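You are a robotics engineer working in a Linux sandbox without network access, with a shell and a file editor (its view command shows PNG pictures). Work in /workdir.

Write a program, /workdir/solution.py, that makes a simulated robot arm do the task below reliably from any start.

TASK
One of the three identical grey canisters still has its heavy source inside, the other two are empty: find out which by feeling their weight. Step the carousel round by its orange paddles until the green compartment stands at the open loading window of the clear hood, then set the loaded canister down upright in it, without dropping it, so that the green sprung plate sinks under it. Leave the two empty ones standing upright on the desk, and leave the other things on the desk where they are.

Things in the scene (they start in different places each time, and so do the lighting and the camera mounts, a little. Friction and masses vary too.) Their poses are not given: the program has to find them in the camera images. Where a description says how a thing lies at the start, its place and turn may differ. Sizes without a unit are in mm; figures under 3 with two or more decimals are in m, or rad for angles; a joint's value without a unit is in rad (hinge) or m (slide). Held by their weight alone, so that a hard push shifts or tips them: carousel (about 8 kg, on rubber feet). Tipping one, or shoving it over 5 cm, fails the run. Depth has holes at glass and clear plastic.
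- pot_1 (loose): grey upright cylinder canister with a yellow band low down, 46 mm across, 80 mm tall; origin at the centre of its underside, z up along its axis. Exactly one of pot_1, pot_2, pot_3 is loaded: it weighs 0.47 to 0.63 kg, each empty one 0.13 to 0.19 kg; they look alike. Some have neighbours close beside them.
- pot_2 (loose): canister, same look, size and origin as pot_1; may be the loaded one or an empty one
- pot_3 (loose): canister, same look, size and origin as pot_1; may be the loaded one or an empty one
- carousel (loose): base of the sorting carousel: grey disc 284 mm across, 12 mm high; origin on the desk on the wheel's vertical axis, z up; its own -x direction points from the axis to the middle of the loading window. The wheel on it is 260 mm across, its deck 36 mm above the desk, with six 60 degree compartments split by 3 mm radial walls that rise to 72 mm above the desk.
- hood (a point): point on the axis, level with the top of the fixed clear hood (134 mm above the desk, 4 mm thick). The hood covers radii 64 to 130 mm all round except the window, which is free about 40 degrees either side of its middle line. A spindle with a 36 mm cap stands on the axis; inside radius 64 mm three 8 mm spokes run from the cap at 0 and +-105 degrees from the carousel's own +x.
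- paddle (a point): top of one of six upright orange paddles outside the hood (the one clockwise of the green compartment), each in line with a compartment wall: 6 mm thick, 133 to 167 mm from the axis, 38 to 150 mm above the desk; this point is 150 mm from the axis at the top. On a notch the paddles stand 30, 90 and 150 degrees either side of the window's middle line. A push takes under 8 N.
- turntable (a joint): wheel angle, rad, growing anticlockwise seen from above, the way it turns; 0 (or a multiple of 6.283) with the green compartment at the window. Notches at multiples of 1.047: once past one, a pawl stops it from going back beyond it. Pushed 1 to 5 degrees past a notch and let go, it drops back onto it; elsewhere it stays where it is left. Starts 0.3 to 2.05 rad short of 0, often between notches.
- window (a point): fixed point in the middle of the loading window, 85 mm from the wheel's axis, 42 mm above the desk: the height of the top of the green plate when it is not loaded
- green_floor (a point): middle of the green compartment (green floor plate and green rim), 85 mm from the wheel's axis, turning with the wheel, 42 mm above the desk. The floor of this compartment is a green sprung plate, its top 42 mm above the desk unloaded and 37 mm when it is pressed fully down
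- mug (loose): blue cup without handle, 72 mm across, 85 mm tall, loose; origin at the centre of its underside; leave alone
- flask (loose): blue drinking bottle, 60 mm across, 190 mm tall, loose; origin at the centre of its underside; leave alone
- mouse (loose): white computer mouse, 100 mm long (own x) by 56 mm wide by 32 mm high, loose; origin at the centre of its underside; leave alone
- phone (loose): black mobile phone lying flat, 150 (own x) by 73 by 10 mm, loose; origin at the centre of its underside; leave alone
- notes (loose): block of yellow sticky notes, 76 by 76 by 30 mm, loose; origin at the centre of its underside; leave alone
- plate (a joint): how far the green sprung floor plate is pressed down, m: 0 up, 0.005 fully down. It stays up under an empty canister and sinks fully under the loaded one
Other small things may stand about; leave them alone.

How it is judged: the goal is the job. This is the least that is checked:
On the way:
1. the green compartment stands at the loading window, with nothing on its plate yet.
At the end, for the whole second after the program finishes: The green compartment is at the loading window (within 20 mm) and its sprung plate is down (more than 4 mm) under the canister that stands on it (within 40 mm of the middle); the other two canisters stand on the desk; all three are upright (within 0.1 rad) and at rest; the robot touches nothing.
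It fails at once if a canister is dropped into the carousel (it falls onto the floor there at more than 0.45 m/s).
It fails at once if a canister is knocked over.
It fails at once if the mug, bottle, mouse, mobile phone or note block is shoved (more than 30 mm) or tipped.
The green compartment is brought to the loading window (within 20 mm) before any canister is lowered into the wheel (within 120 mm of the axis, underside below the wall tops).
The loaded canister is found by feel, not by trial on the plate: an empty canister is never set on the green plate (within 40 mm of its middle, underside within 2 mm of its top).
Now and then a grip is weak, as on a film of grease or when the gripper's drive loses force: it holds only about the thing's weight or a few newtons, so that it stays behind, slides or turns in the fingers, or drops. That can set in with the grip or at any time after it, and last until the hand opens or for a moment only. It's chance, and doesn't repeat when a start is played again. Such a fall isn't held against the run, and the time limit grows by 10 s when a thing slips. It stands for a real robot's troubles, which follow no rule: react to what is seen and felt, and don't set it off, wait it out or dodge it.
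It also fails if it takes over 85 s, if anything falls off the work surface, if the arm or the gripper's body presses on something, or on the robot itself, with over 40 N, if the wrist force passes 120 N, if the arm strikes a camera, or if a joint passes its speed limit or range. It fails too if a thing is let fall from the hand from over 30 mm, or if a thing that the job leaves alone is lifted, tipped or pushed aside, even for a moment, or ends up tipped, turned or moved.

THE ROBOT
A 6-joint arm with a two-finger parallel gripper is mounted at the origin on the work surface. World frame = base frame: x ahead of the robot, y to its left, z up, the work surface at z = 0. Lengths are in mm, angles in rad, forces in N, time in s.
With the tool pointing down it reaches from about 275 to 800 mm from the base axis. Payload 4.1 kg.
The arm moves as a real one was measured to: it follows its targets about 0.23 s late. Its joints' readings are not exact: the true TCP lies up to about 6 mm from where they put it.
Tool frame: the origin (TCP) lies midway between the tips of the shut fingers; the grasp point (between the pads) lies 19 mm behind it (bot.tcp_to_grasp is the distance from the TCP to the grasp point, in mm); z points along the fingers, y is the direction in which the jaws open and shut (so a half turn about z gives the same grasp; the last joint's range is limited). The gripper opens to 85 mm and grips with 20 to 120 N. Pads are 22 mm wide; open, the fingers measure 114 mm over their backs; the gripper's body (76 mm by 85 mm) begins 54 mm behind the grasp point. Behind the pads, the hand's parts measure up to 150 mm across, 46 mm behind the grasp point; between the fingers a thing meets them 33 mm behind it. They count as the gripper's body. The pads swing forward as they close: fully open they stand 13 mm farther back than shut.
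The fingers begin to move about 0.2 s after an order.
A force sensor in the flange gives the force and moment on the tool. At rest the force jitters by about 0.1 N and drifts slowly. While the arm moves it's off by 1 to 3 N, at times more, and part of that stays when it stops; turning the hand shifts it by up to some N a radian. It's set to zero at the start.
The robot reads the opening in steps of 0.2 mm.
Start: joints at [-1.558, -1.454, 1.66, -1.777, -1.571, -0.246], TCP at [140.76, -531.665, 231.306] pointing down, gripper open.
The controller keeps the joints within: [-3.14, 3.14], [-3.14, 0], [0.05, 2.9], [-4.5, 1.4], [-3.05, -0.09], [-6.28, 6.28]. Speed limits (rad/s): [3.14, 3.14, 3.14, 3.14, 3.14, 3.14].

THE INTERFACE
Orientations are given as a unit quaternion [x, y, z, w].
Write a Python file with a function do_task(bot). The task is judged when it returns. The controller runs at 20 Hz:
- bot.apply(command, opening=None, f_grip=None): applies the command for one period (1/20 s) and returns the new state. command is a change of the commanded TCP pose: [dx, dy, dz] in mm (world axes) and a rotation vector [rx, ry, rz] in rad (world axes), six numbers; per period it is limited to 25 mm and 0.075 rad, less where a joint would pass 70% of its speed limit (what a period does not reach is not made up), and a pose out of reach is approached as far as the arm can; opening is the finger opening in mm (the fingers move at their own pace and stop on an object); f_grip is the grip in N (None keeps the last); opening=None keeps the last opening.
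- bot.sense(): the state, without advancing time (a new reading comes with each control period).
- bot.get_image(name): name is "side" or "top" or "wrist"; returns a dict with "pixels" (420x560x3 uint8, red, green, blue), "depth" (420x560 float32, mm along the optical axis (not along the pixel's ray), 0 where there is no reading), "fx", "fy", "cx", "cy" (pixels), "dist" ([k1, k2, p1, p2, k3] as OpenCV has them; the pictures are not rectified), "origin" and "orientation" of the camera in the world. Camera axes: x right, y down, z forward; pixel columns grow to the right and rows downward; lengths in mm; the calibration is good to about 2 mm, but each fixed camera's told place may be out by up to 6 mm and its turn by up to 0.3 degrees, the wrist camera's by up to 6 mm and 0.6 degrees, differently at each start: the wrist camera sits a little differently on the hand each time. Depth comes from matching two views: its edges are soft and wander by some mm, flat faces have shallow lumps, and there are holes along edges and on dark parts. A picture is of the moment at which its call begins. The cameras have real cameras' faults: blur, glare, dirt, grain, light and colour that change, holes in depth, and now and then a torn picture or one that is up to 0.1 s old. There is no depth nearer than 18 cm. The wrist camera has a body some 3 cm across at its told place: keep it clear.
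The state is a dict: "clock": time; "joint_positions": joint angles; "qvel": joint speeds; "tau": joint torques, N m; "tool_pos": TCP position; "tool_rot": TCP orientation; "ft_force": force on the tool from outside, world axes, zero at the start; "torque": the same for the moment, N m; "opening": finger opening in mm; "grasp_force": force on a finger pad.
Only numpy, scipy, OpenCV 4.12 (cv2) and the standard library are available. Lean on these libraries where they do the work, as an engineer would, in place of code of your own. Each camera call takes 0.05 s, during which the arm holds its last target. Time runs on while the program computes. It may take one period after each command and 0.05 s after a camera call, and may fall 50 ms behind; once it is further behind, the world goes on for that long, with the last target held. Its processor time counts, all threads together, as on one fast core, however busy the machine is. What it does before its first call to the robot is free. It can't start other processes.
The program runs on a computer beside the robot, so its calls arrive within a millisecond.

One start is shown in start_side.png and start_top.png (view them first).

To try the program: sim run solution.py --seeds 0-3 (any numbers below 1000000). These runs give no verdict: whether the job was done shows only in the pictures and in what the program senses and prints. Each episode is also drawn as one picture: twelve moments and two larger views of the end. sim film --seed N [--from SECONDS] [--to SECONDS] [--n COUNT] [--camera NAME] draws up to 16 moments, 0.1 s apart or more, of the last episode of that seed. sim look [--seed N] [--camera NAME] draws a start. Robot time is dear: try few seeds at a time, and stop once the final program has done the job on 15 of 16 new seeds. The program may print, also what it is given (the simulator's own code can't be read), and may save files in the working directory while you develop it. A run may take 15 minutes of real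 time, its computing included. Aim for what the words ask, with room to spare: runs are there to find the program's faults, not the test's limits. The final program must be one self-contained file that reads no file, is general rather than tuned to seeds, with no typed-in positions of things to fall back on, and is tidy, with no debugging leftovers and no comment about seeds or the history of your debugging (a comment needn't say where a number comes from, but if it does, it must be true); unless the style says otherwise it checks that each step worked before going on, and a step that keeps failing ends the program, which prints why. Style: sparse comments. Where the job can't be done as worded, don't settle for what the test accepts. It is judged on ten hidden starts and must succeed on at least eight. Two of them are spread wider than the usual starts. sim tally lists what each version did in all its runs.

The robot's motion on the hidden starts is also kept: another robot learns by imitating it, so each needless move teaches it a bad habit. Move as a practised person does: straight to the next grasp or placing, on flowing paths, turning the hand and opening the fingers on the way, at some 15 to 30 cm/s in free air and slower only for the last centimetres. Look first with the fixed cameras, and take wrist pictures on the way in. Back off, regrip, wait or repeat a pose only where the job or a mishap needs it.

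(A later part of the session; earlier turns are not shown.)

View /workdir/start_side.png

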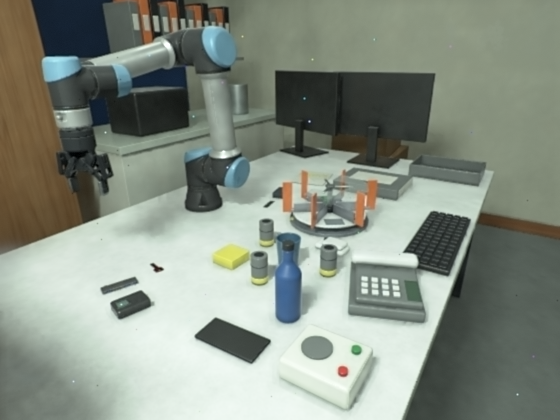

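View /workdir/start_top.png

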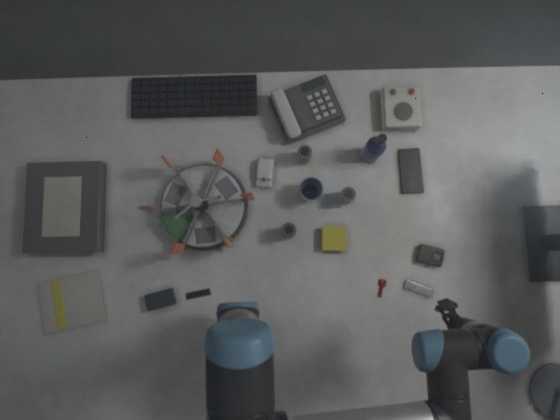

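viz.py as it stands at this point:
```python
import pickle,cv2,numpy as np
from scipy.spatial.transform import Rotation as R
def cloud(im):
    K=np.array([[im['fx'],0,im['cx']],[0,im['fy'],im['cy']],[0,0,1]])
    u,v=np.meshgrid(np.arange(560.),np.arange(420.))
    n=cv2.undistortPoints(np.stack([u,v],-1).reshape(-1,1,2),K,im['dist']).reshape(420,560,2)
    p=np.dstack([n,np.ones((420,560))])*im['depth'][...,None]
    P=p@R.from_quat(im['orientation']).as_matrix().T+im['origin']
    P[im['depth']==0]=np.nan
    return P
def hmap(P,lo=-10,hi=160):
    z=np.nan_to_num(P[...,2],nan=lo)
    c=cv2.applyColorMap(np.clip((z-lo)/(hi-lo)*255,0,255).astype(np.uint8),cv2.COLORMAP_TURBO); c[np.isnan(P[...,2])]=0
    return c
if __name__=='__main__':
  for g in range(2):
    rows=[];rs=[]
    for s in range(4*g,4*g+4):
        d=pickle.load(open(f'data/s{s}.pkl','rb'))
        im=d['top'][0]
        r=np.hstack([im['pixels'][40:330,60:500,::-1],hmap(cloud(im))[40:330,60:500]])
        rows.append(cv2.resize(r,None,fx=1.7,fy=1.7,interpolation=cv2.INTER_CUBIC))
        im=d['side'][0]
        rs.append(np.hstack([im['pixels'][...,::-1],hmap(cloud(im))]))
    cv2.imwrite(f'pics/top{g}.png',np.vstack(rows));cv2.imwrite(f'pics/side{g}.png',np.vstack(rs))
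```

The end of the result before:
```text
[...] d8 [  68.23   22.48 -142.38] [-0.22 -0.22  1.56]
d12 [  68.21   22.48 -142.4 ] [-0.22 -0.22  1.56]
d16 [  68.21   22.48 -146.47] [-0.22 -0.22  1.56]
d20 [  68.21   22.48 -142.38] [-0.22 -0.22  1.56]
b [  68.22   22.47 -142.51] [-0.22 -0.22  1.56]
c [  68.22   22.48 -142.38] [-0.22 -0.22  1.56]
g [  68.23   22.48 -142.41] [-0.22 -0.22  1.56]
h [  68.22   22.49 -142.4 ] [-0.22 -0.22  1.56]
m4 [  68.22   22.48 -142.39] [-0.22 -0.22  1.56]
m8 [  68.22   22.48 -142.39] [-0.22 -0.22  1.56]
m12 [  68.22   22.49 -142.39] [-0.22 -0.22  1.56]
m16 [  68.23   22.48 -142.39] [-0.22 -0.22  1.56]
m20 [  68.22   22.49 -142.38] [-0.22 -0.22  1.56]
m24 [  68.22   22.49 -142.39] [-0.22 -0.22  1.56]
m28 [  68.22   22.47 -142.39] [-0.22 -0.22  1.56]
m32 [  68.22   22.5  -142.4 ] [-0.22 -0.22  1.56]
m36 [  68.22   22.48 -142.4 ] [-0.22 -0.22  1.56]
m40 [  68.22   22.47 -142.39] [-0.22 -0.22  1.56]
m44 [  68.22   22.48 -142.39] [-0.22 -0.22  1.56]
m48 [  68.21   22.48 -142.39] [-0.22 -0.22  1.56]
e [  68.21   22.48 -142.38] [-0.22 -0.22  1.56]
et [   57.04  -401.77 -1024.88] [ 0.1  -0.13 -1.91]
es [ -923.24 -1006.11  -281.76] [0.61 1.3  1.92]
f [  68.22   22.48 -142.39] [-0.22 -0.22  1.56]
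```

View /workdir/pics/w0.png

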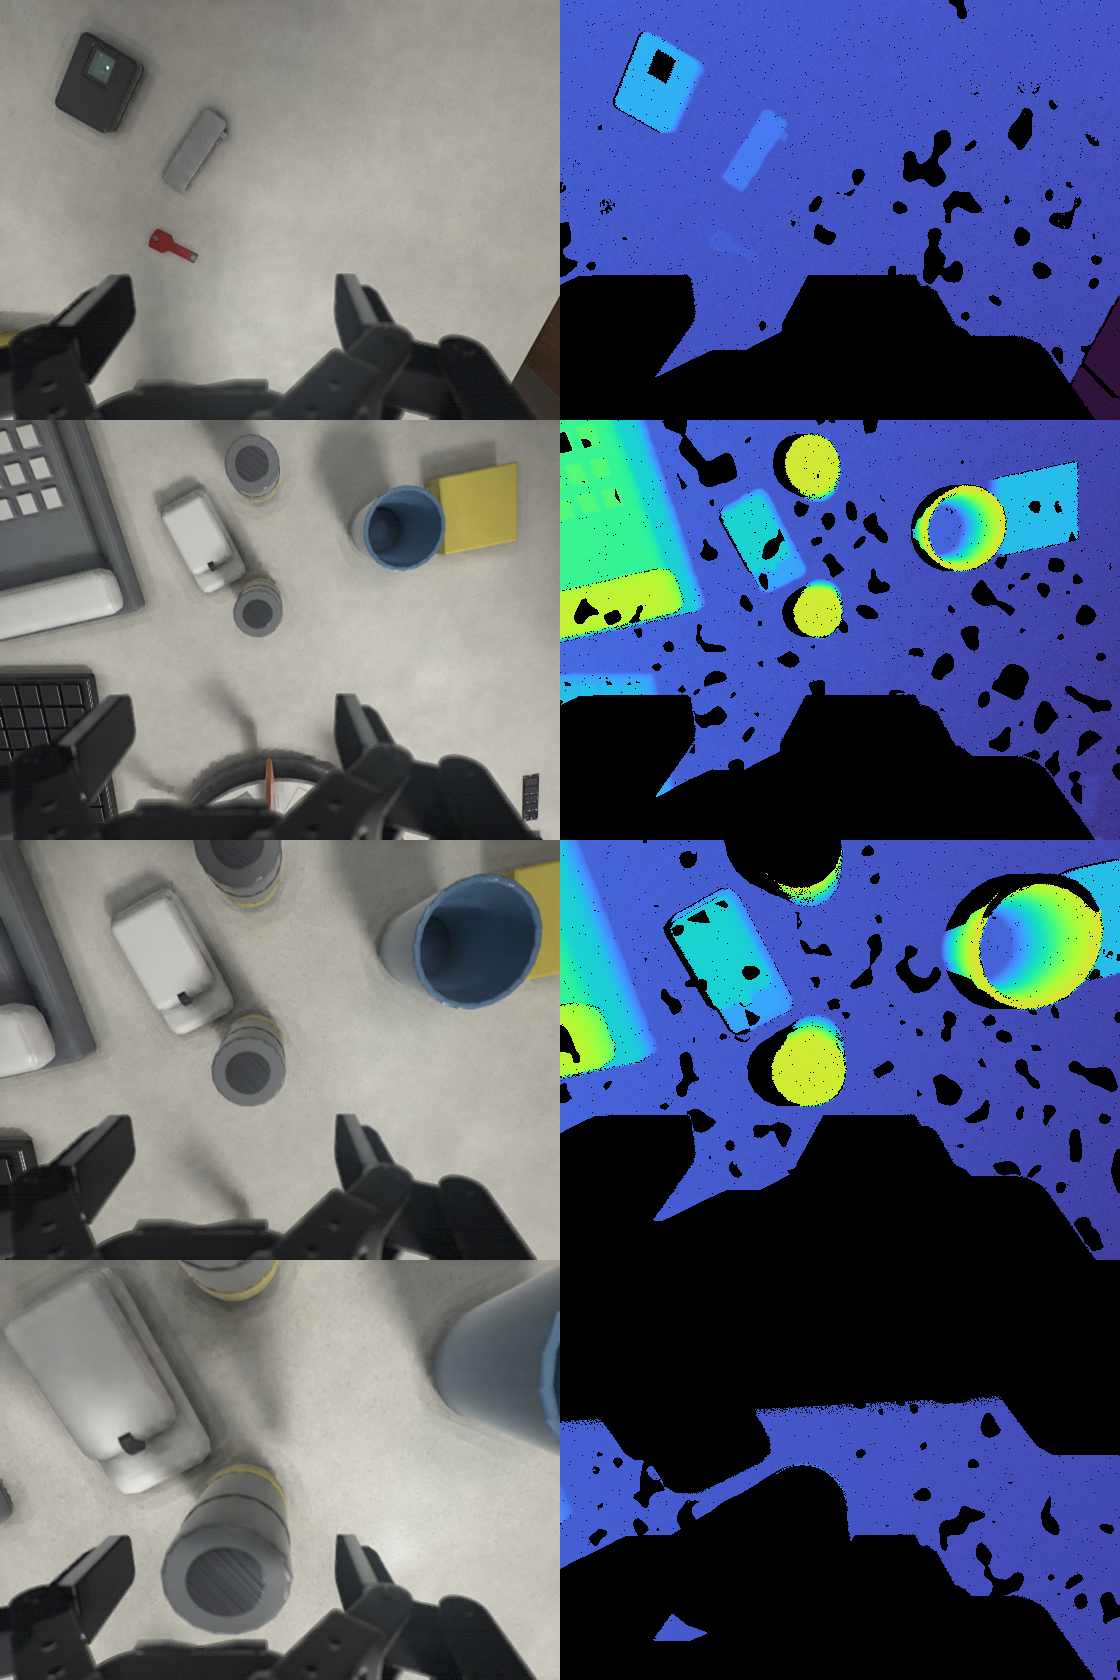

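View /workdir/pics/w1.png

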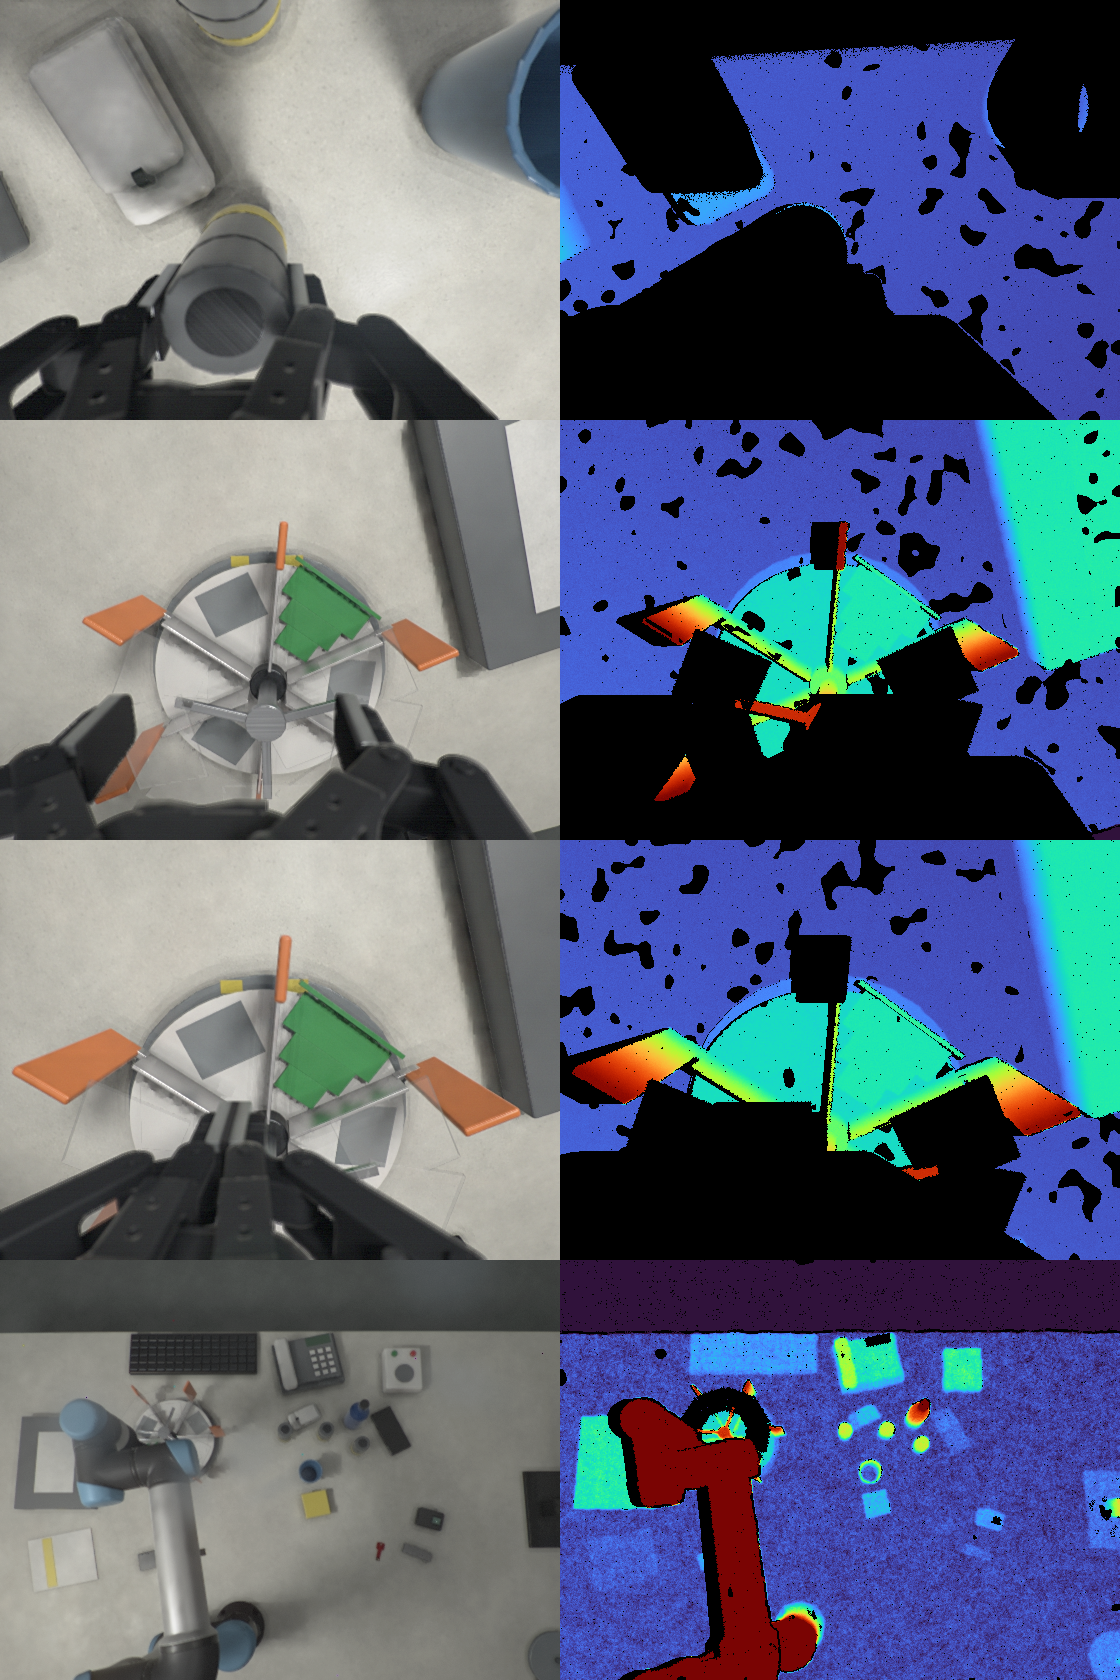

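```bash
cd /workdir; cat > v2.py <<'E'
from viz import *
np.set_printoptions(precision=2,suppress=True,linewidth=200)
rows=[]
for s in range(8):
    d=pickle.load(open(f'data/s{s}.pkl','rb')); im=d['wrist'][0]
    a=im['pixels'][245:345,70:170,::-1];b=im['pixels'][245:345,300:400,::-1]
    rows.append(cv2.resize(np.hstack([a,b]),None,fx=4,fy=4,interpolation=cv2.INTER_CUBIC))
    P=cloud(im);z=P[...,2];m=abs(z)<12
    A=np.c_[P[m][:,:2]-im['origin'][:2],np.ones(m.sum())]; c=np.linalg.lstsq(A,z[m],rcond=None)[0]
    print(s,np.degrees(c[:2]),c[2],np.std(z[m]-A@c))
cv2.imwrite('pics/f.png',np.vstack([np.hstack(rows[i:i+2]) for i in range(0,8,2)]))
log,ims=pickle.load(open('data/ex1.pkl','rb'))
for s,p,y in log[110:215:3]: print(round(s['clock'],2),s['tool_pos'][2].round(1),s['ft_force'],s['tau'])
print(log[-1][0]['opening'],log[-1][0]['ft_force'],log[-1][0]['tool_pos'],log[-1][1])
for k,(im,s) in ims.items():
    if k in('et','es'):continue
    P=cloud(im);z=P[...,2];m=abs(z)<10
    A=np.c_[P[m][:,:2]-im['origin'][:2],np.ones(m.sum())]; c=np.linalg.lstsq(A,z[m],rcond=None)[0]
    t=(abs(z-80)<7)&(np.hypot(P[...,0]-593,P[...,1]+137)<35)
    print(k,im['origin'],np.degrees(c[:2]),c[2].round(1), P[t].mean(0) if t.any() else '',t.sum())
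E
python3 v2.py
```

View /workdir/pics/f.png

```text
0 [ 0.37 -0.24] 6.437116675147922 0.8525089076837794
1 [ 0.02 -0.29] 5.324969954704192 0.8876683994997027
2 [-0.32 -0.55] 4.279371492465926 1.069470921068903
3 [ 0.14 -0.24] 7.2160192866246256 0.8500490493610068
4 [ 0.03 -0.27] -1.1177436225863135 1.3976945962218952
5 [-0.1 -0.5] 3.71909609862351 1.1135653909019188
6 [ 0.06 -0.24] 8.20649094077981 0.8465651131576316
7 [-0.26 -0.15] 4.442662237227655 0.9876539490967339
5.95 64.8 [ 2.97 -0.56  0.25] [  0.06 -38.93 -20.68  -2.4   -0.03  -0.  ]
6.1 53.0 [ 2.12  0.18 -0.14] [  0.1  -40.05 -20.64  -2.39   0.03   0.02]
6.25 48.1 [ 1.74 -0.69 -0.06] [  0.02 -38.81 -19.66  -2.48   0.06  -0.01]
6.4 46.6 [ 2.1  -0.57  0.09] [  0.07 -38.25 -19.27  -2.53  -0.01   0.01]
6.6 46.1 [ 2.02 -0.59  0.39] [ -0.06 -38.   -19.15  -2.5   -0.02   0.01]
6.75 46.0 [ 2.16 -0.2   0.52] [ -0.01 -37.98 -19.12  -2.49   0.     0.03]
6.9 46.0 [ 1.72 -0.5   0.48] [  0.01 -37.99 -19.13  -2.5   -0.01  -0.02]
7.05 46.3 [ 1.41 -0.78  3.39] [  0.18 -36.02 -17.78  -2.22   0.05  -0.03]
7.2 46.3 [ 1.36 -0.49  3.18] [  0.1  -36.05 -17.74  -2.15   0.03  -0.02]
7.35 46.3 [ 1.48 -0.36  3.46] [  0.13 -36.06 -17.76  -2.17   0.01   0.02]
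7.5 46.3 [ 1.42 -0.85  3.32] [  0.11 -36.02 -17.78  -2.16   0.07   0.02]
7.65 46.3 [ 1.41 -0.73  3.39] [  0.11 -36.04 -17.75  -2.14   0.08   0.03]
7.85 46.3 [ 1.33 -0.69  3.17] [  0.04 -36.05 -17.82  -2.19   0.05   0.02]
8.0 46.7 [ 1.5  -0.51 -1.91] [  0.07 -40.43 -20.77  -2.69  -0.04   0.09]
8.15 51.0 [ 1.55 -0.75 -2.19] [ -0.   -39.37 -20.21  -2.66  -0.03   0.01]
8.3 56.7 [ 2.21 -0.68 -1.85] [ -0.02 -37.57 -19.42  -2.72   0.03   0.01]
8.45 59.6 [ 1.74 -0.37 -1.73] [  0.01 -37.99 -19.82  -2.63   0.01   0.03]
8.6 60.5 [ 2.12 -0.61 -2.28] [  0.01 -38.35 -20.    -2.7    0.03  -0.04]
8.75 60.7 [ 2.   -0.5  -2.44] [ -0.01 -38.5  -20.13  -2.63  -0.05  -0.04]
8.9 60.8 [ 1.87 -0.48 -2.39] [  0.   -38.46 -20.17  -2.7    0.02  -0.03]
9.05 60.8 [ 1.95 -0.68 -2.37] [  0.03 -38.55 -20.14  -2.67  -0.02   0.03]
9.2 60.9 [ 1.95 -0.56 -2.33] [  0.02 -38.54 -20.16  -2.63   0.02  -0.02]
9.35 60.9 [ 2.05 -0.62 -2.29] [  0.02 -38.52 -20.12  -2.63  -0.03  -0.02]
9.55 60.8 [ 1.94 -0.53 -2.15] [ -0.01 -38.5  -20.17  -2.64   0.     0.06]
9.7 60.5 [ 1.99 -0.93 -1.99] [ -0.06 -37.92 -19.74  -2.69  -0.03  -0.03]
9.85 57.9 [ 2.28 -0.51 -0.96] [ -0.03 -37.95 -19.71  -2.71  -0.01   0.01]
10.0 53.3 [ 1.76 -0.44 -1.88] [  0.02 -38.65 -19.97  -2.65   0.02   0.03]
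10.15 48.6 [ 2.44  0.01 -1.66] [  0.02 -39.57 -20.24  -2.64  -0.01  -0.01]
10.3 46.3 [-0.41 -0.04  8.08] [ -0.24 -34.24 -17.29  -2.37   0.09  -0.05]
10.45 46.2 [-1.74  1.03 13.2 ] [ -0.32 -30.7  -15.67  -2.32   0.12   0.02]
10.6 46.2 [-1.9   1.23 15.33] [ -0.33 -29.8  -15.22  -2.29   0.13  -0.04]
10.75 46.2 [-2.5   1.33 15.59] [ -0.43 -29.52 -15.06  -2.3    0.12  -0.01]
10.9 45.2 [ 2.05 -0.3   0.3 ] [ -0.   -38.57 -19.3   -2.53  -0.03  -0.01]
11.05 45.0 [ 2.04 -0.31 -0.01] [  0.03 -38.04 -19.05  -2.5   -0.06  -0.01]
11.2 45.0 [ 2.02 -0.37 -0.05] [  0.   -38.02 -19.02  -2.52  -0.02   0.01]
0.0 [  4.08 -15.32  -0.36] [490.01 234.99 190.01] [490. 235. 190.]
start [ 136.49 -603.37  373.7 ] [ 0.36 -0.23] 6.4  0
a [ 570.16 -205.66  392.37] [ 0.9  -0.21] 6.4 [ 589.73 -138.35   85.62] 1129
d4 [ 570.55 -205.3   391.37] [ 0.9  -0.21] 6.4 [ 590.17 -138.39   85.56] 1182
d8 [ 570.67 -205.29  378.91] [ 0.89 -0.21] 6.3 [ 590.19 -138.18   85.53] 1371
d12 [ 570.83 -205.36  352.83] [ 0.89 -0.21] 6.3 [ 589.75 -138.36   85.55] 1627
d16 [ 570.87 -205.38  325.76] [ 0.89 -0.23] 6.3 [ 589.19 -138.76   85.6 ] 1974
d20 [ 570.75 -205.33  295.75] [ 0.9  -0.23] 6.3 [ 589.21 -138.62   85.58] 2676
b [ 570.59 -205.25  282.9 ] [ 0.9  -0.24] 6.4 [ 589.   -138.56   85.53] 2868
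c [ 570.58 -205.25  188.98] [ 0.93 -0.2 ] 6.1  0
g [ 570.67 -205.3   188.72] [ 0.92 -0.2 ] 6.1  0
h [ 570.54 -205.22  203.24] [ 0.92 -0.22] 6.2  0
m4 [ 570.55 -204.73  385.46] [ 0.89 -0.2 ] 6.3 [ 590.3  -138.22   85.53] 1236
m8 [ 565.41 -195.95  391.73] [ 0.9  -0.22] 6.3 [ 590.37 -138.6    85.57] 1089
m12 [ 554.02 -174.64  393.01] [ 0.91 -0.26] 6.1 [ 590.25 -137.01   85.84] 1045
m16 [ 537.37 -141.21  393.89] [ 0.93 -0.33] 5.9 [ 590.41 -136.32   85.74] 911
m20 [517.54 -97.2  394.88] [ 0.93 -0.38] 5.6 [ 586.71 -132.76   84.92] 653
m24 [496.9  -44.76 395.97] [ 0.91 -0.45] 5.4 [ 586.22 -129.59   82.95] 470
m28 [477.7   13.23 397.13] [ 0.86 -0.51] 5.2 [ 585.85 -123.94   80.92] 452
m32 [461.66  73.22 398.31] [ 0.79 -0.57] 5.1 [ 588.19 -122.08   80.14] 497
m36 [449.65 131.32 399.43] [ 0.69 -0.6 ] 5.0 [ 595.54 -116.93   78.82] 269
m40 [441.66 183.69 400.47] [ 0.59 -0.6 ] 5.1  0
m44 [437.01 226.91 401.33] [ 0.51 -0.58] 5.1  0
m48 [434.68 258.1  401.97] [ 0.46 -0.56] 5.2  0
e [433.57 279.02 402.39] [ 0.42 -0.55] 5.2  0
f [433.56 279.42 332.4 ] [ 0.43 -0.55] 5.2  0
```

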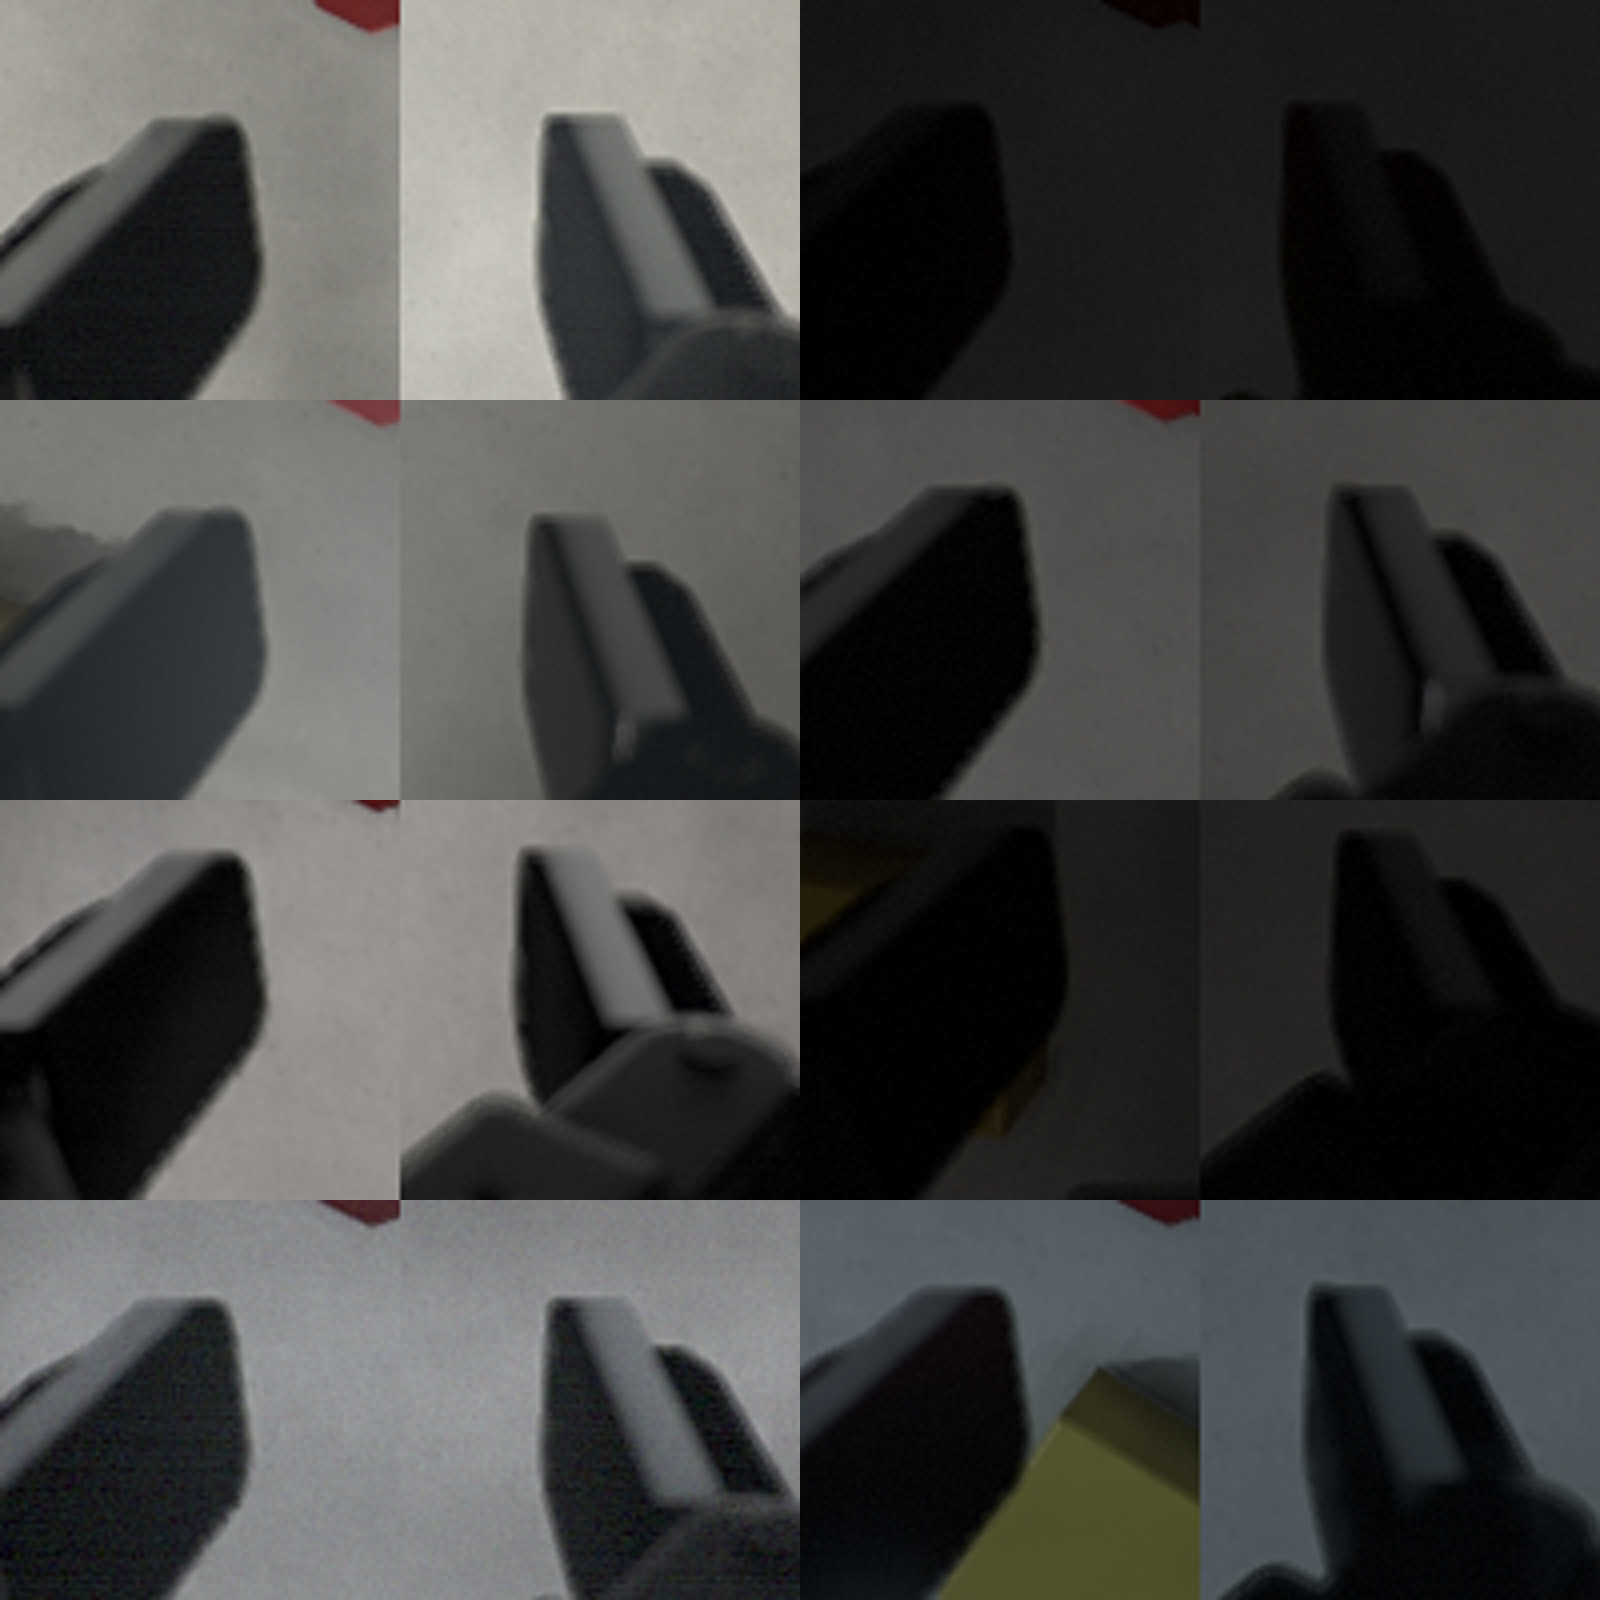

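```bash
cd /workdir; cat > v3.py <<'E'
from viz import *
np.set_printoptions(precision=2,suppress=True,linewidth=200)
rows=[]
for s in range(8):
    d=pickle.load(open(f'data/s{s}.pkl','rb')); im=d['wrist'][0]
    px=im['pixels'].astype(float); px=np.clip(px/np.median(px[:250])*170,0,255)
    px[...,0][im['depth']==0]+=70; px=np.clip(px,0,255).astype(np.uint8)
    a=px[245:345,70:170,::-1];b=px[245:345,300:400,::-1]
    rows.append(cv2.resize(np.hstack([a,b]),None,fx=4,fy=4,interpolation=cv2.INTER_NEAREST))
cv2.imwrite('pics/f.png',np.vstack([np.hstack(rows[i:i+2]) for i in range(0,8,2)]))
K=np.array([[im['fx'],0,im['cx']],[0,im['fy'],im['cy']],[0,0,1]])
Rt=R.from_quat(d['s']['tool_rot']);Rc=R.from_quat(im['orientation'])
for p in [(11,42.7,-13),(11,-42.7,-13),(-11,42.7,-13),(-11,-42.7,-13)]:
    c=Rc.inv().apply(Rt.apply(p)+d['s']['tool_pos']-im['origin'])
    print(p,c,cv2.projectPoints(c[None],np.zeros(3),np.zeros(3),K,im['dist'])[0].ravel())
log,ims=pickle.load(open('data/ex1.pkl','rb'))
for s,p,y in log[235::5]: print(round(s['clock'],2),round(y,2),s['joint_positions'][5].round(2),s['ft_force'],R.from_quat(s['tool_rot']).inv().apply(s['ft_force']),s['torque'],s['opening'])
E
python3 v3.py
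```

View /workdir/pics/f.png

```text
(11, 42.7, -13) [ 20.33  19.82 140.06] [329.62 259.23]
(11, -42.7, -13) [-65.07  19.82 140.12] [123.91 258.83]
(-11, 42.7, -13) [ 20.34  40.99 146.05] [327.49 306.17]
(-11, -42.7, -13) [-65.06  40.99 146.11] [130.5  305.54]
12.35 -1.57 1.12 [ 2.61  0.21 -0.38] [-0.21 -2.61  0.38] [-0.01 -0.08 -0.  ] 84.963
12.6 -1.6 1.13 [ 2.52 -0.2   0.31] [ 0.19 -2.52 -0.31] [-0.04 -0.09 -0.  ] 84.963
12.95 -1.73 1.22 [ 2.68 -1.79  0.23] [ 1.57 -2.81 -0.23] [-0.02 -0.11 -0.  ] 84.963
13.25 -1.94 1.4 [ 3.77 -1.91 -0.51] [ 1.04 -4.1   0.51] [-0.08 -0.13  0.  ] 84.963
13.55 -2.19 1.67 [ 4.75 -3.06 -0.3 ] [ 0.82 -5.59  0.3 ] [-0.16 -0.19  0.01] 84.963
13.85 -2.47 1.99 [ 5.56 -5.15  0.55] [ 0.53 -7.56 -0.55] [-0.21 -0.24  0.02] 84.963
14.2 -2.76 2.42 [ 6.53 -6.47 -0.41] [-1.98 -8.98  0.41] [-0.13 -0.21  0.04] 84.963
14.5 -3.03 2.79 [ 7.23 -9.09  0.59] [ -4.15 -10.85  -0.59] [-0.32 -0.25  0.07] 84.963
14.8 -3.25 3.12 [  6.31 -12.5    0.55] [ -5.52 -12.87  -0.55] [-0.42 -0.24  0.08] 84.963
15.1 -3.41 3.4 [  5.29 -12.75   0.34] [ -7.03 -11.87  -0.34] [-0.44 -0.2   0.09] 84.963
15.45 -3.49 3.62 [  5.15 -13.72   0.21] [ -8.95 -11.6   -0.21] [-0.44 -0.17  0.12] 84.963
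15.7 -3.49 3.68 [  4.82 -14.64   0.06] [ -9.42 -12.2   -0.06] [-0.47 -0.19  0.12] 84.963
16.1 -3.49 3.69 [  4.63 -14.7   -0.13] [ -9.36 -12.24   0.13] [-0.49 -0.16  0.12] 84.963
16.35 -3.49 3.69 [  3.93 -15.42   0.51] [ -8.96 -13.16  -0.51] [-0.51 -0.15  0.12] 72.698
16.6 -3.49 3.69 [  4.12 -14.85   0.46] [ -8.94 -12.55  -0.46] [-0.48 -0.16  0.12] 35.68000000000001
16.85 -3.49 3.69 [  4.49 -14.85   0.66] [ -9.29 -12.43  -0.66] [-0.49 -0.16  0.12] 0.223
17.1 -3.49 3.69 [  4.95 -14.72   0.02] [ -9.68 -12.15  -0.02] [-0.49 -0.18  0.13] 0.0
17.35 -3.49 3.69 [  4.52 -15.13  -0.22] [ -9.42 -12.67   0.22] [-0.5  -0.16  0.13] 0.0
17.6 -3.49 3.69 [  4.09 -15.62  -0.63] [ -9.18 -13.28   0.63] [-0.51 -0.15  0.12] 0.0
17.85 -3.49 3.69 [  3.92 -15.18  -0.75] [ -8.86 -12.93   0.75] [-0.5  -0.17  0.11] 0.0
```

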